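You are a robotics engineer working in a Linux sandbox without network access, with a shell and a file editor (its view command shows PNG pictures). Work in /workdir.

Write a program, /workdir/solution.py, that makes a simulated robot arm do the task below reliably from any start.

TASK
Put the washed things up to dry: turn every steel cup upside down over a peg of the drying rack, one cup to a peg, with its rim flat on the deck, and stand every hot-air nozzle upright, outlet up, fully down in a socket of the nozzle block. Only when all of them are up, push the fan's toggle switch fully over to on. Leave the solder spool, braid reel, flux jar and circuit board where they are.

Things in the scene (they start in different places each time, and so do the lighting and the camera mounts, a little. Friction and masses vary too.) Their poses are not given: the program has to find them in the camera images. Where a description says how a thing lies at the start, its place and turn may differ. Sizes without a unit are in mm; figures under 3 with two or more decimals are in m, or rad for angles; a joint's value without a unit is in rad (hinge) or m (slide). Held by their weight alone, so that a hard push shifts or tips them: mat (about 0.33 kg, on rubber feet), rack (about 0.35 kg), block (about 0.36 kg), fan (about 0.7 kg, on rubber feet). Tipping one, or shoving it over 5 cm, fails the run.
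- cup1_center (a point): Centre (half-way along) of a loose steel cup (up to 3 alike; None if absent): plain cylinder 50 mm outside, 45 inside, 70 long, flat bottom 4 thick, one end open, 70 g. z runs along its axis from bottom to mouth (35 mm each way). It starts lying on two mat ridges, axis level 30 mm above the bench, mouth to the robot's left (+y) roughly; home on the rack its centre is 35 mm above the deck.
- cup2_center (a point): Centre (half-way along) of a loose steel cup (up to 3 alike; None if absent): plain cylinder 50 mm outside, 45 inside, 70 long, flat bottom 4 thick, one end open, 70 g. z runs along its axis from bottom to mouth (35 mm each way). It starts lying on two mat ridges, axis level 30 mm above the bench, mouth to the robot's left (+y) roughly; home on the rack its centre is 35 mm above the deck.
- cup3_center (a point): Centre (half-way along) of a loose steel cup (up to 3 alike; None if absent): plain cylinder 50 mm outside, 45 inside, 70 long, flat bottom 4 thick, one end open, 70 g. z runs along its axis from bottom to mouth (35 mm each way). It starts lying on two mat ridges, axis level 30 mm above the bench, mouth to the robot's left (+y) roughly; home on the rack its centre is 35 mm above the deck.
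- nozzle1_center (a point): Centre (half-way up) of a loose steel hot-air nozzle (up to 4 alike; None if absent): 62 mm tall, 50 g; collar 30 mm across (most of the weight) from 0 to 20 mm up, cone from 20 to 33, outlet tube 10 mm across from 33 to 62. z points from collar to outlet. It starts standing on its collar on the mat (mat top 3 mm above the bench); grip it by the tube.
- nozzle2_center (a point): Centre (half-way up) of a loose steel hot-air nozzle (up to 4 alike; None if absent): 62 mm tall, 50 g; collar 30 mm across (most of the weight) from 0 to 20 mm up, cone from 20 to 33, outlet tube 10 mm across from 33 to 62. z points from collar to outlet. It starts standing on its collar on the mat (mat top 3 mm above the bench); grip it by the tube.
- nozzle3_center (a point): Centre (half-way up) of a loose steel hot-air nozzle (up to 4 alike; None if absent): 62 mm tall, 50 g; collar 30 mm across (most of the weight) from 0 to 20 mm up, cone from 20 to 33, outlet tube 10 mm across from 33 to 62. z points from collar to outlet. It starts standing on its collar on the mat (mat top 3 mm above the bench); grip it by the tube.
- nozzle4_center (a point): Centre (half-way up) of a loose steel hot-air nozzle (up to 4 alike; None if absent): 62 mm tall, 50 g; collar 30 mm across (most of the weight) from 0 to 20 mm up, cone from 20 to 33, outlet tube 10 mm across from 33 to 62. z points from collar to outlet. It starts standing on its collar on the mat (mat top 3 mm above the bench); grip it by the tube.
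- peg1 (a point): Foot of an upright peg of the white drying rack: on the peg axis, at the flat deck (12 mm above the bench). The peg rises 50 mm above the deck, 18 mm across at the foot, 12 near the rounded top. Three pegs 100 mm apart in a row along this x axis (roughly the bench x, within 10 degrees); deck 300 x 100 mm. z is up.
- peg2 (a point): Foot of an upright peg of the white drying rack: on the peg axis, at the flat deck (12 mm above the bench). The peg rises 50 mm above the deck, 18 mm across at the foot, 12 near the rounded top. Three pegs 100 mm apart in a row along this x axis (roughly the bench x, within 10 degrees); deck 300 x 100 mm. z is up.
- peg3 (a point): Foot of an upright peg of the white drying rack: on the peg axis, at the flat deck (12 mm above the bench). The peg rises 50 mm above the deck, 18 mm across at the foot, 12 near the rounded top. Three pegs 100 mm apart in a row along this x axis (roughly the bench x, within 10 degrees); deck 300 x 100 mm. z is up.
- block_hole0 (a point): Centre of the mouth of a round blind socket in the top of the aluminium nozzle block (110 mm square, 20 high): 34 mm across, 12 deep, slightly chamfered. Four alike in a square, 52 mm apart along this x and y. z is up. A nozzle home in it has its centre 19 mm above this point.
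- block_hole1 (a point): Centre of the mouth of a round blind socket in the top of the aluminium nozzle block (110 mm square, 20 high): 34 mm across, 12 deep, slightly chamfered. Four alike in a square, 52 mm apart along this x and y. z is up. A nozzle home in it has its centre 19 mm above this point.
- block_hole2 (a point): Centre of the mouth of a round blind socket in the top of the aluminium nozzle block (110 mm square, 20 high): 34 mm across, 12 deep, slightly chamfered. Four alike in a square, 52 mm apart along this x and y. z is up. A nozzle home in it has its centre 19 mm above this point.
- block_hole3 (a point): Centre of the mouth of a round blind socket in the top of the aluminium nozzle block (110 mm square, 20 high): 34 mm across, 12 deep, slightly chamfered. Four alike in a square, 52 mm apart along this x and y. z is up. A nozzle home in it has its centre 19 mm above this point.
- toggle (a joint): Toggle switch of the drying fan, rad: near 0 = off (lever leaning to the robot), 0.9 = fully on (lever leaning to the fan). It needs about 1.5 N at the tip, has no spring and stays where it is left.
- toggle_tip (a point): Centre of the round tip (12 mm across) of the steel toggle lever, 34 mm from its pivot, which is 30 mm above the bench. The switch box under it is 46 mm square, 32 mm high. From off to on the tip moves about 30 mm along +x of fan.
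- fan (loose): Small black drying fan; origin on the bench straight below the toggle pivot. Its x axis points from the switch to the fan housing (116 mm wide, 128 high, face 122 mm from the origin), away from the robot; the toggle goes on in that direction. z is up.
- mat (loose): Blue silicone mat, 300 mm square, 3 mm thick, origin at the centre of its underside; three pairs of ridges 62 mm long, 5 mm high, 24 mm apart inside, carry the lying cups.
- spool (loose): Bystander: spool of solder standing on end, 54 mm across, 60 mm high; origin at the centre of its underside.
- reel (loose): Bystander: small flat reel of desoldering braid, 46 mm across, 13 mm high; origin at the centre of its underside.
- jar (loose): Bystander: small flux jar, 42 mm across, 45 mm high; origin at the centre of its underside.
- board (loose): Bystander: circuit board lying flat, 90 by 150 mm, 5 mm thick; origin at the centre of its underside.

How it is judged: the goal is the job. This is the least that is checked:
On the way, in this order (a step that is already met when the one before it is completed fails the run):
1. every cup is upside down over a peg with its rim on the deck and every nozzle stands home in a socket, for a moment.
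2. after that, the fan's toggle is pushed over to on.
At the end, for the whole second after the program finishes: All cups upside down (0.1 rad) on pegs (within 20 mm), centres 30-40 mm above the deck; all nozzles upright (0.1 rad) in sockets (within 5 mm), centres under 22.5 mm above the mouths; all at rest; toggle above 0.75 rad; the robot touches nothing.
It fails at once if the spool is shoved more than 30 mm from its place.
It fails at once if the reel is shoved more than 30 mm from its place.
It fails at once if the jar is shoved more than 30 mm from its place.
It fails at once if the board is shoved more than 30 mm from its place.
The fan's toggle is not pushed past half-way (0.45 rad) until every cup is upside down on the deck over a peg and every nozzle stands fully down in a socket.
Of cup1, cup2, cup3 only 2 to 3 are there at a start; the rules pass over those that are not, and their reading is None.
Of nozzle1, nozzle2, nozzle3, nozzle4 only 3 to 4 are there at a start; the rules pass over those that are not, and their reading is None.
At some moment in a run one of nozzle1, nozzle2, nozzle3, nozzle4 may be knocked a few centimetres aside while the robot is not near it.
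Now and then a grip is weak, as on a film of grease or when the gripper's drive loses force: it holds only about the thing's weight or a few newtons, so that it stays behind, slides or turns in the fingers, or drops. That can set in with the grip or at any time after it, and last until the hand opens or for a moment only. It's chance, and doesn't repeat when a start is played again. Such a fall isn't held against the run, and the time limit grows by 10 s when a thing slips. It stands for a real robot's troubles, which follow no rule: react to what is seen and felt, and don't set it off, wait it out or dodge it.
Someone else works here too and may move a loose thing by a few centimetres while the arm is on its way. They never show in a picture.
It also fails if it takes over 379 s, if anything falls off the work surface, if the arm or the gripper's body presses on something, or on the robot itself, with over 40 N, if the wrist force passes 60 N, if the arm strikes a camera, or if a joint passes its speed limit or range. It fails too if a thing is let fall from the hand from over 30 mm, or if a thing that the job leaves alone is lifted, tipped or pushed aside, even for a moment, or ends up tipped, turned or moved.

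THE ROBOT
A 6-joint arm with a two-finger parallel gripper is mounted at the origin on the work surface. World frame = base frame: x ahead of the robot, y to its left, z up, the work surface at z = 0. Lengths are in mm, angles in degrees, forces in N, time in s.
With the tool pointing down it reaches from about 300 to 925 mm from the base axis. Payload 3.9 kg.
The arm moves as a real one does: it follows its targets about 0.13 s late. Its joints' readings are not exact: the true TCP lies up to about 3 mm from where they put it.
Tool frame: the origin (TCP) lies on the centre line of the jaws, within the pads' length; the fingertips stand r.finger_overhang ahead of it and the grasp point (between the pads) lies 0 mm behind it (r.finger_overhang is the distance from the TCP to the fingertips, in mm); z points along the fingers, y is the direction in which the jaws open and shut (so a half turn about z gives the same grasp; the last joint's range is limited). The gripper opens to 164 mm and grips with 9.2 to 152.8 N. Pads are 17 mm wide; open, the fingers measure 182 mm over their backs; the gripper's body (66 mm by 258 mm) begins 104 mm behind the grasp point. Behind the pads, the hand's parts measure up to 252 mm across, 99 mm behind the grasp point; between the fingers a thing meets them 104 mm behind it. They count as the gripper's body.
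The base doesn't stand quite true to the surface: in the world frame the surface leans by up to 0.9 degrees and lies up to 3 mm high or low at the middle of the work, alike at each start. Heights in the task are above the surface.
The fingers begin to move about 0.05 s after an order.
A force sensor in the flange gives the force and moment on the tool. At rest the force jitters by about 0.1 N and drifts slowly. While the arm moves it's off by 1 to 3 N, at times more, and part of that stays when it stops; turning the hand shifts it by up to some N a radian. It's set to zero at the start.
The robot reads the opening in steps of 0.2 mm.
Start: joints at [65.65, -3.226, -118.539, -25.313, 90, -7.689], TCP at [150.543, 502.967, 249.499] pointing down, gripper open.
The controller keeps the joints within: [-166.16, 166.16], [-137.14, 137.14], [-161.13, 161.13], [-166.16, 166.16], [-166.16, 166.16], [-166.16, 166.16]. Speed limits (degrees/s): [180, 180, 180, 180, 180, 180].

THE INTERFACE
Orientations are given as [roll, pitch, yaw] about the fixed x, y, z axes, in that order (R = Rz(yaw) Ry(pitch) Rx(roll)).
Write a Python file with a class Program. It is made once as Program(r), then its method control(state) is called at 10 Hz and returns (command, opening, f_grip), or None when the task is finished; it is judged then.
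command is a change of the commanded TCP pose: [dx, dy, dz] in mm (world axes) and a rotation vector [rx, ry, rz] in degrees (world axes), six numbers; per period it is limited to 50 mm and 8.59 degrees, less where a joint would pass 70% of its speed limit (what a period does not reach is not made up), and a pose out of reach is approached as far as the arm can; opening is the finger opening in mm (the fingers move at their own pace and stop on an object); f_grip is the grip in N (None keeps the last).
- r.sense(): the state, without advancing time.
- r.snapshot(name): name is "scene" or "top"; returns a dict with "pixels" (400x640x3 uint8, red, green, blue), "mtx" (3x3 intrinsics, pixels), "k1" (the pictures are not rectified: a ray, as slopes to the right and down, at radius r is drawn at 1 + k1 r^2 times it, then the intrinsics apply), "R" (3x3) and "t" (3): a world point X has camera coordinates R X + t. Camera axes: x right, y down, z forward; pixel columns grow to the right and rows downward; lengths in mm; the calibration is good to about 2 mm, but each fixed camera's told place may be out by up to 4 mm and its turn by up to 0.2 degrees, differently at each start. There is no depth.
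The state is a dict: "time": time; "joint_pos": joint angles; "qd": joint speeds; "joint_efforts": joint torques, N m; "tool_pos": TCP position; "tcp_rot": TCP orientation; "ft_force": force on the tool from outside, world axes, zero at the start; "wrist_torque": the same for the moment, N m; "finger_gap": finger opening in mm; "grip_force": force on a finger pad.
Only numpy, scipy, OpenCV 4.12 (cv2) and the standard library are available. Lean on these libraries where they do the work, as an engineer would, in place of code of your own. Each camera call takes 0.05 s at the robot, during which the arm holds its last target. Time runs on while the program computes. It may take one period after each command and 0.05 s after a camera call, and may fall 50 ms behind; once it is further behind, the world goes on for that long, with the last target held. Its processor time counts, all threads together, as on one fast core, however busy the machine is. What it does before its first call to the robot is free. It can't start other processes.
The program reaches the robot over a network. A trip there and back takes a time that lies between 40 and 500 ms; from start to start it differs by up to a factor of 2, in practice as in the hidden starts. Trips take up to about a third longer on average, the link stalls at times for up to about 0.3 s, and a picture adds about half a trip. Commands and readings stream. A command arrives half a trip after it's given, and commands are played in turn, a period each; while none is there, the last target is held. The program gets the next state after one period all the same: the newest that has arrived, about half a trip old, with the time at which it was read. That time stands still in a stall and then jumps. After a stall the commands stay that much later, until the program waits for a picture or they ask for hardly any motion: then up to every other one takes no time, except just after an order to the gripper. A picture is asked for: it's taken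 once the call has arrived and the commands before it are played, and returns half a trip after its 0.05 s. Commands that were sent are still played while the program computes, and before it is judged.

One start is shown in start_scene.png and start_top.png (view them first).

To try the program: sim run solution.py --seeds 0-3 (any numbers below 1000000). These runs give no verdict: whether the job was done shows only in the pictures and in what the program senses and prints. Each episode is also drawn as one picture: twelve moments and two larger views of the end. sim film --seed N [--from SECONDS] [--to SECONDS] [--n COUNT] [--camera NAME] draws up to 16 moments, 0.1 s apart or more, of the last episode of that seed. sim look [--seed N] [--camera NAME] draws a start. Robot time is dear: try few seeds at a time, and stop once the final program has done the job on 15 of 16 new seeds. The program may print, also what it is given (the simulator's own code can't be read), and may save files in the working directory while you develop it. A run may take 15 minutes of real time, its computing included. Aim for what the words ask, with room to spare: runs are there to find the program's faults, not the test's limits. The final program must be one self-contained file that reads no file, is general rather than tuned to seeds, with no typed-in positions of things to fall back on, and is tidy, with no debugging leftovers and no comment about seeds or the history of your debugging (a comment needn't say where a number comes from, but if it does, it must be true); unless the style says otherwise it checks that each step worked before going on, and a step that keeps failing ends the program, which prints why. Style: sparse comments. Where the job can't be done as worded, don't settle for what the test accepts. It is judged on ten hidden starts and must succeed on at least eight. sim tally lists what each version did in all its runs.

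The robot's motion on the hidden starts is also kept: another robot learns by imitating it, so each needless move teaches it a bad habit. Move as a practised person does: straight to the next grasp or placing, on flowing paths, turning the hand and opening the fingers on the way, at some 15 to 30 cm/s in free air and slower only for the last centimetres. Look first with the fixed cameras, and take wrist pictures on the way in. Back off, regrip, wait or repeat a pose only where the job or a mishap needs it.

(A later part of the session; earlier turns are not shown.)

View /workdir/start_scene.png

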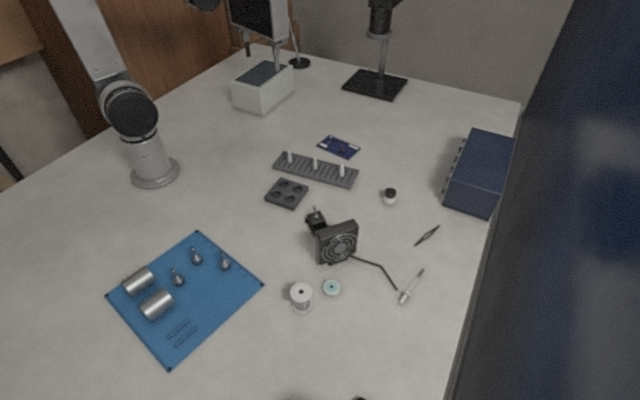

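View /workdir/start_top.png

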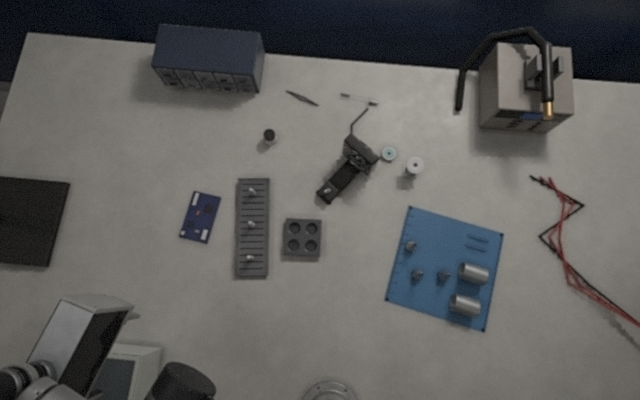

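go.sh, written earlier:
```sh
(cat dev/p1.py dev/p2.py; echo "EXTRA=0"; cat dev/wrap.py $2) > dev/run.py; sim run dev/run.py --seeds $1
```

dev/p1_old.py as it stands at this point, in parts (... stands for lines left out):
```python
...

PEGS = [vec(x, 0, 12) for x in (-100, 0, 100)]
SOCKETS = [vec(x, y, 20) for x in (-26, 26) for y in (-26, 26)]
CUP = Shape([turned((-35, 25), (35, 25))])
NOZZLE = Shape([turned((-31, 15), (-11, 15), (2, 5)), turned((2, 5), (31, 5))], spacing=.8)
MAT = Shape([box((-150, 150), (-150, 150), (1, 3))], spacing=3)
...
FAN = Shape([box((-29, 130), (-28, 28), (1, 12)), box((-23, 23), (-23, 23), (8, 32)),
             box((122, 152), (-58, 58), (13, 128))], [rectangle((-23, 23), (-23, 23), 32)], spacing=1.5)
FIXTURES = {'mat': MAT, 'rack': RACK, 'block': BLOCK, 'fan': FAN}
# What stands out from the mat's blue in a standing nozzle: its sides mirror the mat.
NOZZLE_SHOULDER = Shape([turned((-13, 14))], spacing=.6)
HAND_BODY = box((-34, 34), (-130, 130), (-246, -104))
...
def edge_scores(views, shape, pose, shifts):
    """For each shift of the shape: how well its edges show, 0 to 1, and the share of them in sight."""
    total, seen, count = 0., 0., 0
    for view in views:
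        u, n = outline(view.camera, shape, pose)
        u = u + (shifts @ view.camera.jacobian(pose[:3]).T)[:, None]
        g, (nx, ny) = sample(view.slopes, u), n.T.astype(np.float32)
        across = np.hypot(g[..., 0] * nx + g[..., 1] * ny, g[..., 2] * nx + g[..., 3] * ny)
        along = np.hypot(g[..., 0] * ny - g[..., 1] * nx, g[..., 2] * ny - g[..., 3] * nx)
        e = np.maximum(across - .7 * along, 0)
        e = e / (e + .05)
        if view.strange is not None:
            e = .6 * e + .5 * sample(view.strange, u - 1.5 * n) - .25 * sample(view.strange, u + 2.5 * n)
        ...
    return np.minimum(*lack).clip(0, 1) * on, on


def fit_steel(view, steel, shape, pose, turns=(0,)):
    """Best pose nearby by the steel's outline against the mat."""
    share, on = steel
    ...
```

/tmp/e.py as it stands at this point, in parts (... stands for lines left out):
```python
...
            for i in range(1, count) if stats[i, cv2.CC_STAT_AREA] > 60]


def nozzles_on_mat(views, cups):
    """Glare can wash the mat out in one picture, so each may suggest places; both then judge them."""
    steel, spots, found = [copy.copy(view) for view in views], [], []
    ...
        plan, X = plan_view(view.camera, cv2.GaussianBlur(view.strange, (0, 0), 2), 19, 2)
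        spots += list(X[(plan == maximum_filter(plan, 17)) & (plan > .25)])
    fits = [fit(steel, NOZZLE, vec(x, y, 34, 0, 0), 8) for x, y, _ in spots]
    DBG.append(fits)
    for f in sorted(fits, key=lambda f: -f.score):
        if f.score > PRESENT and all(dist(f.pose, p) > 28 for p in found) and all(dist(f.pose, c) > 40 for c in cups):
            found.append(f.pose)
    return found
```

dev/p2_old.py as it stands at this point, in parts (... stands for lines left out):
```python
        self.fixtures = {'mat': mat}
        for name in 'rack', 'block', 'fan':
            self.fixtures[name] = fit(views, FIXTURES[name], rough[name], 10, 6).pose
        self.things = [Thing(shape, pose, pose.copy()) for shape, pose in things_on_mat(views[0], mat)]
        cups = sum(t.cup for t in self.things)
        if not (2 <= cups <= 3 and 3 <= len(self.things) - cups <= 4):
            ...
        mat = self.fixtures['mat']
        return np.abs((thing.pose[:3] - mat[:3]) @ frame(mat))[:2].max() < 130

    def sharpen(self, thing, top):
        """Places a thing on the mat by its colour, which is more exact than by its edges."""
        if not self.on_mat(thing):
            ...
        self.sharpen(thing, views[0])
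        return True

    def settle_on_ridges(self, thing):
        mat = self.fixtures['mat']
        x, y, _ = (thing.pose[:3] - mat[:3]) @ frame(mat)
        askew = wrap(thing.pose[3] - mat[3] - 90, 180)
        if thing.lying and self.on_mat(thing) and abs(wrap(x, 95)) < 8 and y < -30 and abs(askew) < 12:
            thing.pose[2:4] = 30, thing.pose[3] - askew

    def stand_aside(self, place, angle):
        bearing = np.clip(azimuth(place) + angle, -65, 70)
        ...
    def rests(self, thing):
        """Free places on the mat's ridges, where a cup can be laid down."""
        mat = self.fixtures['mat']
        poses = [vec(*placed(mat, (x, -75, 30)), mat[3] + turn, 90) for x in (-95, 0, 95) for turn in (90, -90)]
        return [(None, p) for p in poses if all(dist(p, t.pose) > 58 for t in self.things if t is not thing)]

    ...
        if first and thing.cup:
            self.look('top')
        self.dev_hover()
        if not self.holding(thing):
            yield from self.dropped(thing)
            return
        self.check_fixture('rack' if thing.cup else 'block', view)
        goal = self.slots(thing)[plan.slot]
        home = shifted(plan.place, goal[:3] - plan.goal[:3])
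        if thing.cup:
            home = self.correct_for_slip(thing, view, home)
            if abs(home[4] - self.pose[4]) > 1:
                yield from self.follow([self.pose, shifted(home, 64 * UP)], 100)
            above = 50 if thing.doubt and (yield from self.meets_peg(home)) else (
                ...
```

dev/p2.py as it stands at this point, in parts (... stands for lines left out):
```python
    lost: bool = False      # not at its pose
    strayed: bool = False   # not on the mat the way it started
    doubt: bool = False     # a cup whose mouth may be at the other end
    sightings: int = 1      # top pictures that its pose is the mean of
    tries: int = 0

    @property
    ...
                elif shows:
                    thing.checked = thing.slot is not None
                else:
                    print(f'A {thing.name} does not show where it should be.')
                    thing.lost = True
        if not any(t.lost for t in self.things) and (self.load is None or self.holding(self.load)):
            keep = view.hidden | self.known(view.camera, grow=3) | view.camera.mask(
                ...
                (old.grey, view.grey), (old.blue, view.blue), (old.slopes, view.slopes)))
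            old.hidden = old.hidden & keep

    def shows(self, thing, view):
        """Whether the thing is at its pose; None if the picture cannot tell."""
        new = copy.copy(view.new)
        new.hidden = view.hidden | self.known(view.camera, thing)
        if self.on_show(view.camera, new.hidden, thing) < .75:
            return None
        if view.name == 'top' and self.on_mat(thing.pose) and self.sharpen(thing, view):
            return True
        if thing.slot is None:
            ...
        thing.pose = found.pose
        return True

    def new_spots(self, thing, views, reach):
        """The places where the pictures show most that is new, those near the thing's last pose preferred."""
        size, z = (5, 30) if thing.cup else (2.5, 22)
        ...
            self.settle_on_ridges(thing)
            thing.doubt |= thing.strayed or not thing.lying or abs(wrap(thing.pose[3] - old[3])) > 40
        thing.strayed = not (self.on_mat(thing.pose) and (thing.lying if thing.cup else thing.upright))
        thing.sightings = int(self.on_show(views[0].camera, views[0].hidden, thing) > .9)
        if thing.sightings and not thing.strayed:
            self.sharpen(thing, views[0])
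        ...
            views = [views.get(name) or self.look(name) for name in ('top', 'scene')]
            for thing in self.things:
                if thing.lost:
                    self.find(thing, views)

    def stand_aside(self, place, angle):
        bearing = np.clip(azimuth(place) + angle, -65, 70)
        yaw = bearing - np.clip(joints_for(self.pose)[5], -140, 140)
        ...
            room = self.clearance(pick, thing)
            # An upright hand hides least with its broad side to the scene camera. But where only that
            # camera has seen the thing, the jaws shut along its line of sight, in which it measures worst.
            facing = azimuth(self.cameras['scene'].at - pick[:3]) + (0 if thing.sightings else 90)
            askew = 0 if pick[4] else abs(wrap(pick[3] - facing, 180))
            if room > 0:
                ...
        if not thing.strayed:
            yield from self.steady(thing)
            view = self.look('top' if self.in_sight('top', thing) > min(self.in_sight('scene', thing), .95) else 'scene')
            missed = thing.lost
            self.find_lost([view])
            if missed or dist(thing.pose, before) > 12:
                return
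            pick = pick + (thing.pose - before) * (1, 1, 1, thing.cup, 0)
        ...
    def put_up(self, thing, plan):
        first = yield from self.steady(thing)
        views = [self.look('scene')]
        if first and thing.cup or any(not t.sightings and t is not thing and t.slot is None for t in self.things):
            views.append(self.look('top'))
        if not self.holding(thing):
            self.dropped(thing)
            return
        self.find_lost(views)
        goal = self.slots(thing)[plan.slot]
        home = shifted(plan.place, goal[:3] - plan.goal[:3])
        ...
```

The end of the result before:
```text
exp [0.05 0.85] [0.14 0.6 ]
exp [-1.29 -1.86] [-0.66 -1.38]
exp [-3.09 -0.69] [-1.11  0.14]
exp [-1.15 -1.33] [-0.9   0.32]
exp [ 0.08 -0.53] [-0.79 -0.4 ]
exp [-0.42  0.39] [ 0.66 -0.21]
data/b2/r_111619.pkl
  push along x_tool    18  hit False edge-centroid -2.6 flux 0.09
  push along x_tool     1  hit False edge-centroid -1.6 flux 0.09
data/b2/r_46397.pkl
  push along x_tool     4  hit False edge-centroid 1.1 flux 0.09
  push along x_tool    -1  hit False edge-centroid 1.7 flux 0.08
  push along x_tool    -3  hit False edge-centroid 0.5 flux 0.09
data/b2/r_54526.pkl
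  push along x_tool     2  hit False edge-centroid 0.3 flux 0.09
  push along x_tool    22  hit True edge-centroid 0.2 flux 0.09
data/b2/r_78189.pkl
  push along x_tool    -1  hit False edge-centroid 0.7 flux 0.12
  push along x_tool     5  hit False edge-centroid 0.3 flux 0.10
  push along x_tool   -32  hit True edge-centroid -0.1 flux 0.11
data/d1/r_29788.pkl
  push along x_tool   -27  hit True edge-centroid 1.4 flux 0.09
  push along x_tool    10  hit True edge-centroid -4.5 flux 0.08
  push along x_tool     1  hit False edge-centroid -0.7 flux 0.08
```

```bash
cd /workdir; cat > /tmp/e.py <<'E'
exec(open('dev/ed.py').read())
cut(P1,"# What stands out from","HAND_BODY")
cut(P1,"def fit_steel(","def nozzles_on_mat(",'''def fit_cup(top, pose):
    """Best pose nearby of a cup on the mat, by the steel's outline against the blue."""
    share, on = top.steel
    smooth, inner = cv2.GaussianBlur(share, (0, 0), 1), cv2.erode(on, np.ones((3, 3), np.uint8))
    slopes = cv2.merge([cv2.Scharr(smooth, -1, dx, 1 - dx, scale=-1 / 32) * inner for dx in (1, 0)])
    for shifts in grid(9, 1.5), grid(1.5, .25):
        u, n = outline(top.camera, CUP, pose)
        flux = (sample(slopes, u + (shifts @ top.camera.jacobian(pose[:3]).T)[:, None]) * n).sum(-1).mean(1)
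        pose = pose + np.r_[shifts[flux.argmax()], 0, 0]
    return Fit(pose, flux.max(), unhidden(1 - inner, u).mean())


def cups_on_mat(top, mat):
    """The cups' poses, and the square mat's yaw, which their row tells."""
    plan, X = plan_view(top.camera, top.steel[0], 30, 2)
    depth = 2 * cv2.distanceTransform((plan > .5).astype(np.uint8), cv2.DIST_L2, 5)
    count, labels, stats, _ = cv2.connectedComponentsWithStats((depth > 14).astype(np.uint8))
    spots = [X[labels == i].mean(0) for i in range(1, count) if stats[i, cv2.CC_STAT_AREA] > 60]
    yaw = min(mat[3] + vec(0, -90, 90), key=lambda a: sum(abs((s - mat[:3]) @ heading(a + 90) - RIDGES[0][1]) for s in spots))
    return [fit_cup(top, vec(*s, yaw + 90, 90)).pose for s in spots], yaw


''')
sub(P1,"CUP = Shape(","RIDGES = [vec(x, -75, 30) for x in (-95, 0, 95)]    # where on the mat a cup's centre lies\nCUP = Shape(")
sub(P1,"    DBG.append(fits)\n","")
sub(P1,"DBG = []\n","")
sub(P1,"f.score > PRESENT and all","f.score > 1.15 * PRESENT and all")
cut(P2,"        self.things = [Thing(","        for view in views:\n            self.first",'''        for view in views:
            view.steel = steel_share(view, mat)
        cups, mat[3] = cups_on_mat(views[0], mat)
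        nozzles = nozzles_on_mat(views, cups)
        if not (2 <= len(cups) <= 3 and 3 <= len(nozzles) <= 4):
            raise Stop(f'I see {len(cups)} cups and {len(nozzles)} nozzles')
        self.things = [Thing(CUP, pose) for pose in cups] + [Thing(NOZZLE, pose) for pose in nozzles]
''')
sub(P2,"    sightings: int = 1      # top pictures that its pose is the mean of\n","    rough: bool = False     # placed by the scene camera alone\n")
sub(P2,"if view.name == 'top' and self.on_mat(thing.pose) and self.sharpen(thing, view):","if thing.cup and view.name == 'top' and self.on_mat(thing.pose) and self.sharpen_cup(thing, view):")
cut(P2,"    def sharpen(","    def new_spots(",'''    def sharpen_cup(self, cup, top):
        found = fit_cup(top, cup.pose)
        self.note('sharpen', found.score, found.seen, found.pose - cup.pose)
        if good := found.score > .08 and dist(found.pose, cup.pose) < 9:
            cup.pose = found.pose
        return good

    def refit_nozzles(self, views):
        """Places the waiting nozzles afresh where both cameras see them, as a knock may have nudged several."""
        for thing in self.things:
            if not (thing.cup or thing.lost or thing.strayed or thing is self.load) and thing.slot is None:
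                new = [self.showing(thing, view) for view in views]
                if all(self.on_show(v.camera, v.hidden, thing) > .75 for v in new):
                    found = fit(new, NOZZLE, thing.pose, 6)
                    self.note('refit', found.score, found.pose - thing.pose)
                    if found.score > PRESENT:
                        thing.pose, thing.rough = found.pose, False

''')
sub(P2,"""        new = copy.copy(view.new)
        new.hidden = view.hidden | self.known(view.camera, thing)
        if self.on_show""","""        new = self.showing(thing, view)
        if self.on_show""")
sub(P2,"    def shows(self",'''    def showing(self, thing, view):
        """What is new in a picture, with the other things hidden."""
        new = copy.copy(view.new)
        new.hidden = view.hidden | self.known(view.camera, thing)
        return new

    def shows(self''')
cut(P2,"        thing.sightings = int(","    def settle_on",'''        thing.rough = self.on_show(views[0].camera, views[0].hidden, thing) < .75
        if thing.cup and not (thing.rough or thing.strayed):
            self.sharpen_cup(thing, views[0])
        if dist(thing.pose, old) > 5:
            print(f'A {thing.name} is found {dist(thing.pose, old):.0f} mm from where it should be.')
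        self.note('found', thing.pose, thing.slot, thing.strayed, thing.doubt, thing.rough)

''')
sub(P2,"""                    print(f'A {thing.name} does not show where it should be.')
""","""                    self.note('missing', thing.name, view.name)
""")
sub(P2,"""                    self.find(thing, views)
""","""                    self.find(thing, views)
            self.refit_nozzles(views)
""")
sub(P2,"(0 if thing.sightings else 90)","90 * thing.rough")
sub(P2,"""        if first and thing.cup or any(not t.sightings and t is not thing and t.slot is None for t in self.things):
            views.append(self.look('top'))
        if not self.holding(thing):
            self.dropped(thing)
            return
""","""        if not self.holding(thing):
            self.dropped(thing)
            return
        if first and thing.cup:
            views.append(self.look('top'))
        elif any(t.rough and t.slot is None and t is not thing for t in self.things):
            views.append(self.look('top'))
            self.refit_nozzles(views)
""")
sub(P2,"""            missed = thing.lost
            self.find_lost([view])
            if missed or dist(thing.pose, before) > 12:""","""            self.find_lost([view])
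            if thing.lost or thing.strayed or dist(thing.pose, before) > 10:""")
sub(P2,"""vec(*placed(mat, (x, -75, 30)), mat[3] + turn, 90) for x in (-95, 0, 95) for turn""","vec(*p, mat[3] + turn, 90) for p in placed(mat, RIDGES) for turn")
cut(P2,"        x, y, _ = (thing.pose[:3] - mat[:3]) @ frame(mat)\n","            thing.pose[2:4]",'''        askew = wrap(thing.pose[3] - mat[3] - 90, 180)
        off = np.abs((thing.pose[:3] - mat[:3]) @ frame(mat) - RIDGES)[:, :2]
        if thing.lying and (off < (8, 45)).all(1).any() and abs(askew) < 12:
''')
E
python3 /tmp/e.py; grep -n "sightings\|fit_steel\|SHOULDER)" dev/p?.py
bash dev/go.sh 14-17 dev/drop.py > /tmp/o.txt; grep -v "fixture\|calib\|sharpen\|waiting\|moved .* [01]\|placed\|touch cup\|plan cup" /tmp/o.txt | cut -c1-300
```

```text
seed 14: ran (90.8 s, 4.21 s of it while the program computed)
  peaks (forces smoothed over 0.04 s; joint_speed as a share of its limit): {'wrist_N': 23.48, 'joint_speed': 0.47}; upsets: ['nozzle3 knocked at 45.9 s']
  printed:
    38.0 plan nozzle [ 452.75 -203.63   61.    -45.      0.  ] [472.54 138.24  66.   -45.     0.  ] 1
    TEST DROP 44.075 [467.32  47.05 138.93 -45.     0.  ]
    A nozzle has fallen.
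    48.1 missing nozzle top
    48.5 usual nozzle [(0.45, 1.0, array([417.2,  49.6,  31. ,   0. ,   0. ])), (0.24, 1.0, array([623.8, 294. ,  43. ,   0. ,   0. ])), (0.51, 1.0, array([ 442.6, -221.5,   34. ,    0. ,    0. ]))]
    48.5 find nozzle [(0.59, 1.0, array([421.  ,  46.5 ,  20.35, 321.  ,  30.  ]), True), (0.59, 1.0, array([408.3,  37. ,  15. , 209.5,  90. ]), True), (0.51, 1.0, array([ 442.6, -221.5,   34. ,    0. ,    0. ]), True), (0.48, 1.0, array([412.  ,  32.  ,  22.49,  17.  ,  51.  ]), True)]
    A nozzle is found 105 mm from where it should be.
    48.5 found [421.    46.5   20.35 321.    30.  ] None True False False
    48.5 usual nozzle [(0.51, 1.0, array([ 442.6, -221.5,   34. ,    0. ,    0. ])), (0.31, 1.0, array([388.9,  26.1,  31. ,   0. ,   0. ])), (0.24, 1.0, array([623.8, 294. ,  43. ,   0. ,   0. ]))]
    A nozzle is found 53 mm from where it should be.
    48.5 found [ 442.6 -221.5   34.     0.     0. ] None False False False
    48.5 refit 0.53 [ 0.9 -1.1  0.   0.   0. ]
    48.5 refit 0.51 [0. 0. 0. 0. 0.]
    48.5 plan nozzle [429.16  39.89  41.53 -39.     0.  ] [ 488.39 -274.89   57.6   -39.    -30.  ] None
    The grip on a nozzle has failed.
    56.7 usual nozzle [(0.45, 1.0, array([417. ,  50.5,  31. ,   0. ,   0. ])), (0.24, 1.0, array([624.7, 294. ,  43. ,   0. ,   0. ])), (0.09, 0.74, array([242.2, 432.6,  31. ,   0. ,   0. ]))]
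    56.7 find nozzle [(0.59, 1.0, array([421.  ,  46.5 ,  20.35, 321.  ,  30.  ]), True), (0.59, 1.0, array([410.  ,  34.1 ,  15.  , 216.25,  90.  ]), True), (0.48, 1.0, array([412.5 ,  32.  ,  22.49,  17.  ,  51.  ]), True), (0.45, 1.0, array([417. ,  50.5,  31. ,   0. ,   0. ]), True)]
    56.7 found [421.    46.5   20.35 321.    30.  ] None True False False
    56.7 refit 0.53 [0.2 0.2 0.  0.  0. ]
    56.7 refit 0.51 [0.2 0.  0.  0.  0. ]
    56.7 plan nozzle [429.16  39.89  41.53 -39.     0.  ] [ 488.39 -274.89   57.6   -39.    -30.  ] None
    The grip on a nozzle has failed.
    64.7 usual nozzle [(0.45, 1.0, array([417. ,  50.5,  31. ,   0. ,   0. ])), (0.24, 1.0, array([626.4, 293.2,  43. ,   0. ,   0. ])), (0.11, 1.0, array([508. , 277.4,  43. ,   0. ,   0. ]))]
    64.7 find nozzle [(0.6, 1.0, array([421.  ,  46.5 ,  20.35, 321.  ,  30.  ]), True), (0.59, 1.0, array([410.  ,  34.1 ,  15.  , 216.25,  90.  ]), True), (0.48, 1.0, array([411.5 ,  32.  ,  20.49,  14.  ,  48.  ]), True), (0.45, 1.0, array([417. ,  50.5,  31. ,   0. ,   0. ]), True)]
    64.7 found [421.    46.5   20.35 321.    30.  ] None True False False
    64.7 refit 0.53 [0.2 0.  0.  0.  0. ]
    64.7 refit 0.51 [ 0.  -0.2  0.   0.   0. ]
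    64.7 plan nozzle [429.16  39.89  41.53 -39.     0.  ] [ 488.39 -274.89   57.6   -39.    -30.  ] None
    The grip on a nozzle has failed.
    72.6 usual nozzle [(0.45, 1.0, array([417. ,  50.5,  31. ,   0. ,   0. ])), (0.25, 1.0, array([624.2, 294.2,  43. ,   0. ,   0. ])), (0.11, 1.0, array([507.8, 277.4,  43. ,   0. ,   0. ]))]
    72.6 find nozzle [(0.59, 1.0, array([421.  ,  46.5 ,  20.35, 321.  ,  30.  ]), True), (0.58, 1.0, array([410.2 ,  34.3 ,  15.  , 216.25,  90.  ]), True), (0.47, 1.0, array([412.5 ,  33.  ,  22.49,  11.  ,  48.  ]), True), (0.45, 1.0, array([417. ,  50.5,  31. ,   0. ,   0. ]), True)]
    72.6 found [421.    46.5   20.35 321.    30.  ] None True False False
    72.6 refit 0.53 [ 0.  -0.2  0.   0.   0. ]
    72.6 refit 0.51 [0. 0. 0. 0. 0.]
    72.6 plan nozzle [429.16  39.89  41.53 -39.     0.  ] [ 488.39 -274.89   57.6   -39.    -30.  ] None
    The grip on a nozzle has failed.
    80.6 usual nozzle [(0.45, 1.0, array([417.2,  49.6,  31. ,   0. ,   0. ])), (0.24, 1.0, array([625.9, 293.3,  43. ,   0. ,   0. ])), (0.08, 1.0, array([435.1, 267.5,  43. ,   0. ,   0. ]))]
    80.6 find nozzle [(0.6, 1.0, array([421.  ,  46.5 ,  20.35, 321.  ,  30.  ]), True), (0.59, 1.0, array([410.6 ,  33.9 ,  15.  , 217.75,  90.  ]), True), (0.48, 1.0, array([412.  ,  32.  ,  23.49,  17.  ,  51.  ]), True), (0.45, 1.0, array([417.2,  49.6,  31. ,   0. ,   0. ]), True)]
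    80.6 found [421.    46.5   20.35 321.    30.  ] None True False False
    80.6 refit 0.52 [0. 0. 0. 0. 0.]
    80.6 refit 0.51 [0.  0.2 0.  0.  0. ]
    80.6 plan nozzle [429.16  39.89  41.53 -39.     0.  ] [ 488.39 -274.89   57.6   -39.    -30.  ] None
    The grip on a nozzle has failed.
    88.4 usual nozzle [(0.45, 1.0, array([416.3,  50.1,  31. ,   0. ,   0. ])), (0.25, 1.0, array([625.6, 293.8,  43. ,   0. ,   0. ])), (0.09, 1.0, array([523.7, 291.6,  43. ,   0. ,   0. ]))]
    88.4 find nozzle [(0.6, 1.0, array([421.  ,  46.5 ,  20.35, 321.  ,  30.  ]), True), (0.59, 1.0, array([410.6 ,  33.9 ,  15.  , 217.75,  90.  ]), True), (0.48, 1.0, array([413.  ,  33.  ,  22.49,  14.  ,  48.  ]), True), (0.45, 1.0, array([416.3,  50.1,  31. ,   0. ,   0. ]), True)]
    88.4 found [421.    46.5   20.35 321.    30.  ] None True False False
    88.4 refit 0.53 [-0.2  0.2  0.   0.   0. ]
    88.4 refit 0.51 [ 0.  -0.2  0.   0.   0. ]
    Stopped: a nozzle cannot be put up
    /workdir/data/r_55379.pkl slow [(0.0, 0.71), (11.9, 0.22), (47.5, 0.66), (55.7, 0.53), (63.6, 0.57), (71.6, 0.58), (79.5, 0.6), (87.4, 0.55)]
seed 15: ran (84.43 s, 2.43 s of it while the program computed)
  peaks (forces smoothed over 0.04 s; joint_speed as a share of its limit): {'wrist_N': 24.68, 'joint_speed': 0.51}; upsets: ['nozzle4 knocked at 32.9 s']
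  printed:
    24.2 plan nozzle [ 516.52 -151.88   61.    135.      0.  ] [433.12  78.13  66.   135.     0.  ] 1
    TEST DROP 29.85 [443.82  48.81 130.1  135.     0.  ]
    A nozzle has fallen.
    33.4 missing nozzle top
    34.0 usual nozzle [(0.45, 1.0, array([435.1,  18. ,  51. ,   0. ,   0. ])), (0.19, 1.0, array([485. , 297.3,  43. ,   0. ,   0. ])), (0.47, 1.0, array([ 629.3, -249.5,   34. ,    0. ,    0. ]))]
    34.0 find nozzle [(0.47, 1.0, array([ 629.3, -249.5,   34. ,    0. ,    0. ]), True), (0.47, 1.0, array([414.  ,  22.8 ,  35.  , 188.25,  90.  ]), True), (0.45, 1.0, array([435.1,  18. ,  51. ,   0. ,   0. ]), True), (0.45, 1.0, array([442.  ,   5.  ,  52.35, 297.  ,  36.  ]), True)]
    A nozzle is found 382 mm from where it should be.
    34.0 found [ 629.3 -249.5   34.     0.     0. ] None False False False
    34.0 usual nozzle [(0.45, 1.0, array([435.1,  18. ,  51. ,   0. ,   0. ])), (0.19, 1.0, array([485. , 297.3,  43. ,   0. ,   0. ])), (0.11, 1.0, array([ 624.5, -315. ,   34. ,    0. ,    0. ]))]
    34.0 find nozzle [(0.47, 1.0, array([414.  ,  22.8 ,  35.  , 188.25,  90.  ]), True), (0.45, 1.0, array([435.1,  18. ,  51. ,   0. ,   0. ]), True), (0.45, 1.0, array([442.  ,   5.  ,  52.35, 297.  ,  36.  ]), True), (0.44, 1.0, array([444.  ,   4.  ,  54.49, 300.  ,  42.  ]), True)]
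    34.0 home 0.44 1.0
    A nozzle is found 269 mm from where it should be.
    34.0 found [414.    22.8   35.   188.25  90.  ] None True False False
    34.0 refit 0.51 [-0.4  0.2  0.   0.   0. ]
    34.0 refit 0.47 [0. 0. 0. 0. 0.]
    34.0 plan nozzle [ 629.3 -249.5   61.   120.     0. ] [433.58  78.28  66.   120.     0.  ] 1
    44.4 touch nozzle 10.91 [433.71  78.25  66.   120.     0.  ] [ -2.46   1.47   8.21 244.13 488.31  -9.29]
    44.6 rim [  -4.11    2.19   14.44  466.38 1053.21   -8.82] [-2.74  1.21 -0.  ] 7.83
    47.2 touch nozzle 1.4 [430.97  79.46  63.93 120.     0.  ] [  -2.31   -0.49    9.42 -155.62  506.17  -12.73]
    47.5 plan nozzle [393.35  19.76  38.     8.25   0.  ] [ 527.54 -236.99   57.8     8.25   65.  ] None
    56.0 touch nozzle 0.67 [ 527.54 -236.99   57.8     8.25   65.  ] [  -0.24    0.45    3.82 -129.93 1128.93  -39.82]
    59.5 usual nozzle [(0.48, 1.0, array([ 521.1, -236.1,   34. ,    0. ,    0. ])), (0.12, 1.0, array([ 629.2, -317.9,   34. ,    0. ,    0. ])), (0.22, 0.61, array([371.7, 283.2,  43. ,   0. ,   0. ]))]
    A nozzle is found 13 mm from where it should be.
    59.5 found [ 521.1 -236.1   34.     0.     0. ] None False False False
    59.5 refit 0.53 [ 0.9 -0.2  0.   0.   0. ]
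    59.5 refit 0.48 [ 0.  -0.2  0.   0.   0. ]
    59.5 plan nozzle [ 521.1 -236.3   61.   -45.     0. ] [485.68  76.43  66.   -45.     0.  ] 3
    68.0 touch nozzle -0.47 [485.68  76.43  66.   -45.     0.  ] [  -3.54   -0.32   11.85 -113.54  788.91   -4.71]
    68.3 plan nozzle [ 452.98 -204.92   61.    -45.      0.  ] [431.9   26.28  66.   -45.     0.  ] 0
    76.5 touch nozzle -0.44 [431.9   26.28  66.   -45.     0.  ] [ -2.85  -0.51  13.94 -44.53 932.51 -18.85]
    81.7 toggle True [  45.   42.   52.  799.  460.  174.   89.  -18.  -86. -163. -242. -296. -369. -490.  392.]
    /workdir/data/r_69531.pkl slow [(0.0, 0.69), (10.9, 0.17), (33.0, 1.06), (58.6, 0.21)]
seed 16: ran (76.51 s, 4.22 s of it while the program computed)
  peaks (forces smoothed over 0.04 s; joint_speed as a share of its limit): {'wrist_N': 21.29, 'joint_speed': 0.49}; upsets: ['rack was moved 20 mm at 3.4 s']
  printed:
    The rack has been moved.
    25.1 plan nozzle [ 439.57 -190.89   61.    -45.      0.  ] [437.94   5.98  66.   -45.     0.  ] 1
    TEST DROP 30.1167 [ 439.06 -118.38  139.43  -45.      0.  ]
    A nozzle has fallen.
    33.8 usual nozzle [(0.56, 1.0, array([ 472.8, -134.4,   31. ,    0. ,    0. ])), (0.17, 1.0, array([605.2, 193.3,  43. ,   0. ,   0. ])), (0.25, 1.0, array([598.2, 232. ,  31. ,   0. ,   0. ]))]
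    33.8 find nozzle [(0.63, 1.0, array([ 475.5 , -139.5 ,   14.49,  283.  ,   51.  ]), True), (0.61, 1.0, array([ 474.  , -136.  ,   23.35,  283.  ,   39.  ]), True), (0.6, 1.0, array([ 477.8 , -151.6 ,   18.  ,  283.75,   90.  ]), True), (0.56, 1.0, array([ 472.8, -134.4,   31. ,    0. ,    0. ]),
    A nozzle is found 148 mm from where it should be.
    33.8 found [ 475.5  -139.5    14.49  283.     51.  ] None True False False
    33.8 refit 0.54 [0.2 0.  0.  0.  0. ]
    33.8 refit 0.46 [0.2 0.7 0.  0.  0. ]
    33.8 refit 0.44 [0.  0.3 0.  0.  0. ]
    33.8 plan nozzle [ 479.17 -155.4    30.71  -77.     15.  ] [ 503.76 -214.43   56.89  -77.    -36.  ] None
    The grip on a nozzle has failed.
    42.5 usual nozzle [(0.56, 1.0, array([ 489.2, -127.3,   31. ,    0. ,    0. ])), (0.27, 0.71, array([448.2, 115.5,  43. ,   0. ,   0. ])), (0.19, 1.0, array([606.4, 196.9,  43. ,   0. ,   0. ]))]
    42.5 find nozzle [(0.68, 1.0, array([ 492.  , -123.  ,   23.35,  291.  ,   21.  ]), True), (0.65, 1.0, array([ 494.  , -135.5 ,   14.49,  283.  ,   60.  ]), True), (0.62, 1.0, array([ 493.7 , -142.5 ,   15.  ,  288.25,   90.  ]), True), (0.56, 1.0, array([ 489.2, -127.3,   31. ,    0. ,    0. ])
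    A nozzle is found 23 mm from where it should be.
    42.5 found [ 492.   -123.     23.35  291.     21.  ] None True False False
    42.5 refit 0.55 [0. 0. 0. 0. 0.]
    42.5 refit 0.46 [-2.  -1.5  0.   0.   0. ]
    42.5 refit 0.45 [0. 0. 0. 0. 0.]
    42.5 plan nozzle [ 494.7  -130.03   45.95  -69.    -15.  ] [ 503.87 -215.74   57.8   -69.    -36.  ] None
    The grip on a nozzle has failed.
    50.4 usual nozzle [(0.56, 1.0, array([ 489.3, -127.4,   31. ,    0. ,    0. ])), (0.2, 1.0, array([606.8, 197.4,  43. ,   0. ,   0. ])), (0.15, 0.66, array([423., 152.,  31.,   0.,   0.]))]
    50.4 find nozzle [(0.67, 1.0, array([ 492.  , -123.  ,   22.35,  291.  ,   21.  ]), True), (0.65, 1.0, array([ 494.  , -135.5 ,   14.49,  283.  ,   60.  ]), True), (0.62, 1.0, array([ 493.7 , -142.6 ,   15.  ,  288.25,   90.  ]), True), (0.56, 1.0, array([ 489.3, -127.4,   31. ,    0. ,    0. ])
    50.4 found [ 492.   -123.     22.35  291.     21.  ] None True False False
    50.4 refit 0.55 [0. 0. 0. 0. 0.]
    50.4 refit 0.46 [0.6 0.1 0.  0.  0. ]
    50.4 refit 0.44 [0. 0. 0. 0. 0.]
    50.4 plan nozzle [ 494.7  -130.03   44.95  -69.    -15.  ] [ 503.86 -215.76   57.8   -69.    -36.  ] None
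    The grip on a nozzle has failed.
    58.1 usual nozzle [(0.56, 1.0, array([ 489.1, -127.4,   31. ,    0. ,    0. ])), (0.2, 1.0, array([605.4, 196. ,  43. ,   0. ,   0. ])), (0.26, 1.0, array([598.5, 232.6,  31. ,   0. ,   0. ]))]
    58.1 find nozzle [(0.68, 1.0, array([ 491.  , -122.5 ,   22.35,  291.  ,   21.  ]), True), (0.64, 1.0, array([ 491.5 , -132.  ,   26.49,  286.  ,   39.  ]), True), (0.62, 1.0, array([ 493.7 , -142.5 ,   15.  ,  288.25,   90.  ]), True), (0.56, 1.0, array([ 489.1, -127.4,   31. ,    0. ,    0. ])
    58.1 found [ 491.   -122.5    22.35  291.     21.  ] None True False False
    58.1 refit 0.55 [-0.2  0.   0.   0.   0. ]
    58.1 refit 0.46 [1.6 1.2 0.  0.  0. ]
    58.1 refit 0.44 [-0.2  0.   0.   0.   0. ]
    58.1 plan nozzle [ 493.7  -129.53   44.95  -69.     45.  ] [ 503.84 -215.79   57.8   -69.     24.  ] None
    The grip on a nozzle has failed.
    66.3 usual nozzle [(0.56, 1.0, array([ 489.3, -127.6,   31. ,    0. ,    0. ])), (0.27, 1.0, array([599.6, 229.7,  31. ,   0. ,   0. ])), (0.22, 0.68, array([451.6, 141.6,  43. ,   0. ,   0. ]))]
    66.3 find nozzle [(0.68, 1.0, array([ 492.  , -123.5 ,   23.35,  291.  ,   21.  ]), True), (0.64, 1.0, array([ 493.5 , -134.  ,   14.49,  289.  ,   54.  ]), True), (0.62, 1.0, array([ 493.7 , -142.9 ,   15.  ,  288.25,   90.  ]), True), (0.56, 1.0, array([ 489.3, -127.6,   31. ,    0. ,    0. ])
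    66.3 found [ 492.   -123.5    23.35  291.     21.  ] None True False False
    66.3 refit 0.55 [0.4 0.2 0.  0.  0. ]
    66.3 refit 0.46 [-1.8 -1.1  0.   0.   0. ]
    66.3 refit 0.44 [0.2 0.  0.  0.  0. ]
    66.3 plan nozzle [ 494.7  -130.53   45.95  -69.     15.  ] [ 503.84 -215.8    57.8   -69.     -6.  ] None
    The grip on a nozzle has failed.
    74.2 usual nozzle [(0.56, 1.0, array([ 489.3, -127.6,   31. ,    0. ,    0. ])), (0.24, 0.7, array([454. , 138.1,  43. ,   0. ,   0. ])), (0.2, 1.0, array([608. , 198.5,  43. ,   0. ,   0. ]))]
    74.2 find nozzle [(0.68, 1.0, array([ 492.  , -123.  ,   22.35,  291.  ,   21.  ]), True), (0.65, 1.0, array([ 494.  , -135.5 ,   14.49,  283.  ,   60.  ]), True), (0.62, 1.0, array([ 493.7 , -142.7 ,   15.  ,  288.25,   90.  ]), True), (0.56, 1.0, array([ 489.3, -127.6,   31. ,    0. ,    0. ])
    74.2 found [ 492.   -123.     22.35  291.     21.  ] None True False False
    74.2 refit 0.56 [-0.4 -0.2  0.   0.   0. ]
    74.2 refit 0.46 [-0.2 -0.2  0.   0.   0. ]
    74.2 refit 0.44 [0.2 0.  0.  0.  0. ]
    Stopped: a nozzle cannot be put up
    /workdir/data/r_29788.pkl slow [(0.0, 0.7), (6.1, 0.21), (11.5, 0.17), (32.9, 0.66), (41.6, 0.58), (49.5, 0.58), (57.2, 0.61), (65.4, 0.56), (73.2, 0.55)]
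seed 17: ran (78.78 s, 4.98 s of it while the program computed)
  peaks (forces smoothed over 0.04 s; joint_speed as a share of its limit): {'wrist_N': 21.77, 'joint_speed': 0.46}; upsets: ['nozzle3 knocked at 38.7 s']
  printed:
    23.8 plan nozzle [627.58 -51.24  61.   120.     0.  ] [483.09 101.86  66.   120.     0.  ] 1
    TEST DROP 28.7833 [518.24  64.66 136.32 120.     0.  ]
    A nozzle has fallen.
    33.5 usual nozzle [(0.39, 1.0, array([544.9,  35.7,  51. ,   0. ,   0. ])), (0.29, 1.0, array([607.8, 157.4,  31. ,   0. ,   0. ])), (0.25, 1.0, array([341.5, 291.2,  31. ,   0. ,   0. ]))]
    33.5 find nozzle [(0.54, 1.0, array([545.  ,  32.5 ,  40.35, 308.  ,  30.  ]), True), (0.54, 1.0, array([544.  ,  33.  ,  42.49, 309.  ,  39.  ]), True), (0.48, 1.0, array([542.3 ,  36.4 ,  35.  , 309.75,  90.  ]), True), (0.39, 1.0, array([544.9,  35.7,  51. ,   0. ,   0. ]), True)]
    33.5 home 0.41 1.0
    A nozzle is found 93 mm from where it should be.
    33.5 found [545.    32.5   40.35 308.    30.  ] None True False False
    33.5 refit 0.48 [ 0.4 -1.1  0.   0.   0. ]
    33.5 refit 0.49 [ 0.2 -1.2  0.   0.   0. ]
    33.5 refit 0.48 [0.3 1.1 0.  0.  0. ]
    33.5 plan nozzle [551.46  24.23  61.53 128.   -15.  ] [648.63 -78.57  57.6  128.    15.  ] None
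    The grip on a nozzle has failed.
    41.3 missing nozzle top
    41.3 missing nozzle top
    41.9 usual nozzle [(0.5, 1.0, array([ 489.6, -175.7,   34. ,    0. ,    0. ])), (0.51, 1.0, array([ 443.9, -171.6,   34. ,    0. ,    0. ])), (0.39, 1.0, array([544.9,  35.3,  51. ,   0. ,   0. ]))]
    41.9 find nozzle [(0.51, 1.0, array([ 443.9, -171.6,   34. ,    0. ,    0. ]), True), (0.5, 1.0, array([ 489.6, -175.7,   34. ,    0. ,    0. ]), True), (0.48, 1.0, array([542.8,  36.4,  35. , 309. ,  90. ]), True), (0.45, 1.0, array([ 488.  , -174.5 ,   33.35,  146.  ,    9.  ]), True)]
    A nozzle is found 88 mm from where it should be.
    41.9 found [ 443.9 -171.6   34.     0.     0. ] None True False False
    41.9 usual nozzle [(0.47, 1.0, array([ 490.4, -175.2,   34. ,    0. ,    0. ])), (0.39, 1.0, array([544.9,  35.3,  51. ,   0. ,   0. ])), (0.15, 1.0, array([405.5, -80.3,  31. ,   0. ,   0. ]))]
    A nozzle is found 28 mm from where it should be.
    41.9 found [ 490.4 -175.2   34.     0.     0. ] None False False False
    41.9 usual nozzle [(0.39, 1.0, array([544.9,  35.3,  51. ,   0. ,   0. ])), (0.28, 1.0, array([608.4, 157.4,  31. ,   0. ,   0. ])), (0.2, 1.0, array([390.2, 240.5,  43. ,   0. ,   0. ]))]
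    41.9 find nozzle [(0.53, 1.0, array([544.  ,  33.  ,  42.49, 312.  ,  39.  ]), True), (0.52, 1.0, array([546.  ,  29.5 ,  43.35, 308.  ,  30.  ]), True), (0.48, 1.0, array([542.8,  36.4,  35. , 309. ,  90. ]), True), (0.39, 1.0, array([544.9,  35.3,  51. ,   0. ,   0. ]), True)]
    41.9 home 0.41 1.0
    41.9 found [544.    33.    42.49 312.    39.  ] None True False False
    41.9 refit 0.49 [-0.7 -0.4  0.   0.   0. ]
    41.9 refit 0.47 [ 0.4 -0.2  0.   0.   0. ]
    41.9 plan nozzle [552.84  23.18  61.81 132.   -15.  ] [648.29 -78.34  57.33 132.    24.  ] None
    The grip on a nozzle has failed.
    50.8 usual nozzle [(0.4, 1.0, array([545.7,  35.1,  51. ,   0. ,   0. ])), (0.29, 1.0, array([608.2, 157.7,  31. ,   0. ,   0. ])), (0.2, 1.0, array([388.8, 240.7,  43. ,   0. ,   0. ]))]
    50.8 find nozzle [(0.56, 1.0, array([544.  ,  33.  ,  38.49, 309.  ,  42.  ]), True), (0.53, 1.0, array([545.  ,  32.5 ,  40.35, 308.  ,  30.  ]), True), (0.47, 1.0, array([542.3,  36.2,  35. , 310.5,  90. ]), True), (0.4, 1.0, array([545.7,  35.1,  51. ,   0. ,   0. ]), True)]
    50.8 home 0.41 1.0
    50.8 found [544.    33.    38.49 309.    42.  ] None True False False
    50.8 refit 0.49 [0.  0.2 0.  0.  0. ]
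    50.8 refit 0.47 [0. 0. 0. 0. 0.]
    50.8 plan nozzle [552.84  22.08  57.1  129.   -15.  ] [648.29 -78.19  57.23 129.    27.  ] None
    The grip on a nozzle has failed.
    59.1 usual nozzle [(0.41, 1.0, array([545.7,  35.1,  51. ,   0. ,   0. ])), (0.29, 1.0, array([608.9, 157.6,  31. ,   0. ,   0. ])), (0.16, 1.0, array([403.2,  98.2,  31. ,   0. ,   0. ]))]
    59.1 find nozzle [(0.55, 1.0, array([544.  ,  33.  ,  37.49, 309.  ,  42.  ]), True), (0.53, 1.0, array([548.5 ,  29.  ,  44.35, 297.  ,  27.  ]), True), (0.47, 1.0, array([542.6,  36.4,  35. , 309. ,  90. ]), True), (0.41, 1.0, array([545.7,  35.1,  51. ,   0. ,   0. ]), True)]
    59.1 home 0.41 1.0
    59.1 found [544.    33.    37.49 309.    42.  ] None True False False
    59.1 refit 0.5 [ 0.  -0.4  0.   0.   0. ]
    59.1 refit 0.48 [0. 0. 0. 0. 0.]
    59.1 plan nozzle [552.84  22.08  56.1  129.   -45.  ] [648.29 -78.19  57.23 129.    -3.  ] None
    The grip on a nozzle has failed.
    67.7 usual nozzle [(0.4, 1.0, array([545.9,  35.1,  51. ,   0. ,   0. ])), (0.29, 1.0, array([608.7, 157.5,  31. ,   0. ,   0. ])), (0.19, 1.0, array([390.7, 237.8,  43. ,   0. ,   0. ]))]
    67.7 find nozzle [(0.56, 1.0, array([544.  ,  34.  ,  37.49, 309.  ,  42.  ]), True), (0.53, 1.0, array([546.5 ,  30.  ,  42.35, 303.  ,  30.  ]), True), (0.47, 1.0, array([542.6 ,  36.8 ,  35.  , 308.25,  90.  ]), True), (0.4, 1.0, array([545.9,  35.1,  51. ,   0. ,   0. ]), True)]
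    67.7 home 0.41 1.0
    67.7 found [544.    34.    37.49 309.    42.  ] None True False False
    67.7 refit 0.49 [0.2 0.  0.  0.  0. ]
    67.7 refit 0.47 [-0.4  0.2  0.   0.   0. ]
    67.7 plan nozzle [552.84  23.08  56.1  129.   -45.  ] [648.29 -78.19  57.23 129.    -3.  ] None
    The grip on a nozzle has failed.
    76.2 usual nozzle [(0.39, 1.0, array([544.9,  35.3,  51. ,   0. ,   0. ])), (0.29, 1.0, array([616.9, 163. ,  31. ,   0. ,   0. ])), (0.2, 1.0, array([390.5, 239.8,  43. ,   0. ,   0. ]))]
    76.2 find nozzle [(0.56, 1.0, array([544.  ,  34.  ,  37.49, 309.  ,  42.  ]), True), (0.53, 1.0, array([546.  ,  30.5 ,  42.35, 305.  ,  30.  ]), True), (0.48, 1.0, array([542.7 ,  36.  ,  35.  , 309.75,  90.  ]), True), (0.39, 1.0, array([544.9,  35.3,  51. ,   0. ,   0. ]), True)]
    76.2 home 0.41 1.0
    76.2 found [544.    34.    37.49 309.    42.  ] None True False False
    76.2 refit 0.49 [-0.2  0.2  0.   0.   0. ]
    76.2 refit 0.47 [ 0.4 -0.2  0.   0.   0. ]
    Stopped: a nozzle cannot be put up
    /workdir/data/r_77164.pkl slow [(0.0, 0.72), (10.6, 0.33), (29.7, 0.13), (32.2, 0.66), (40.8, 1.07), (49.5, 0.55), (57.9, 0.61), (66.6, 0.62), (75.1, 0.61)]
seed 14 drawn, picture: /workdir/pics/film_83_14.png
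seed 15 drawn, picture: /workdir/pics/film_83_15.png
seed 16 drawn, picture: /workdir/pics/film_83_16.png
seed 17 drawn, picture: /workdir/pics/film_83_17.png
4 run
```

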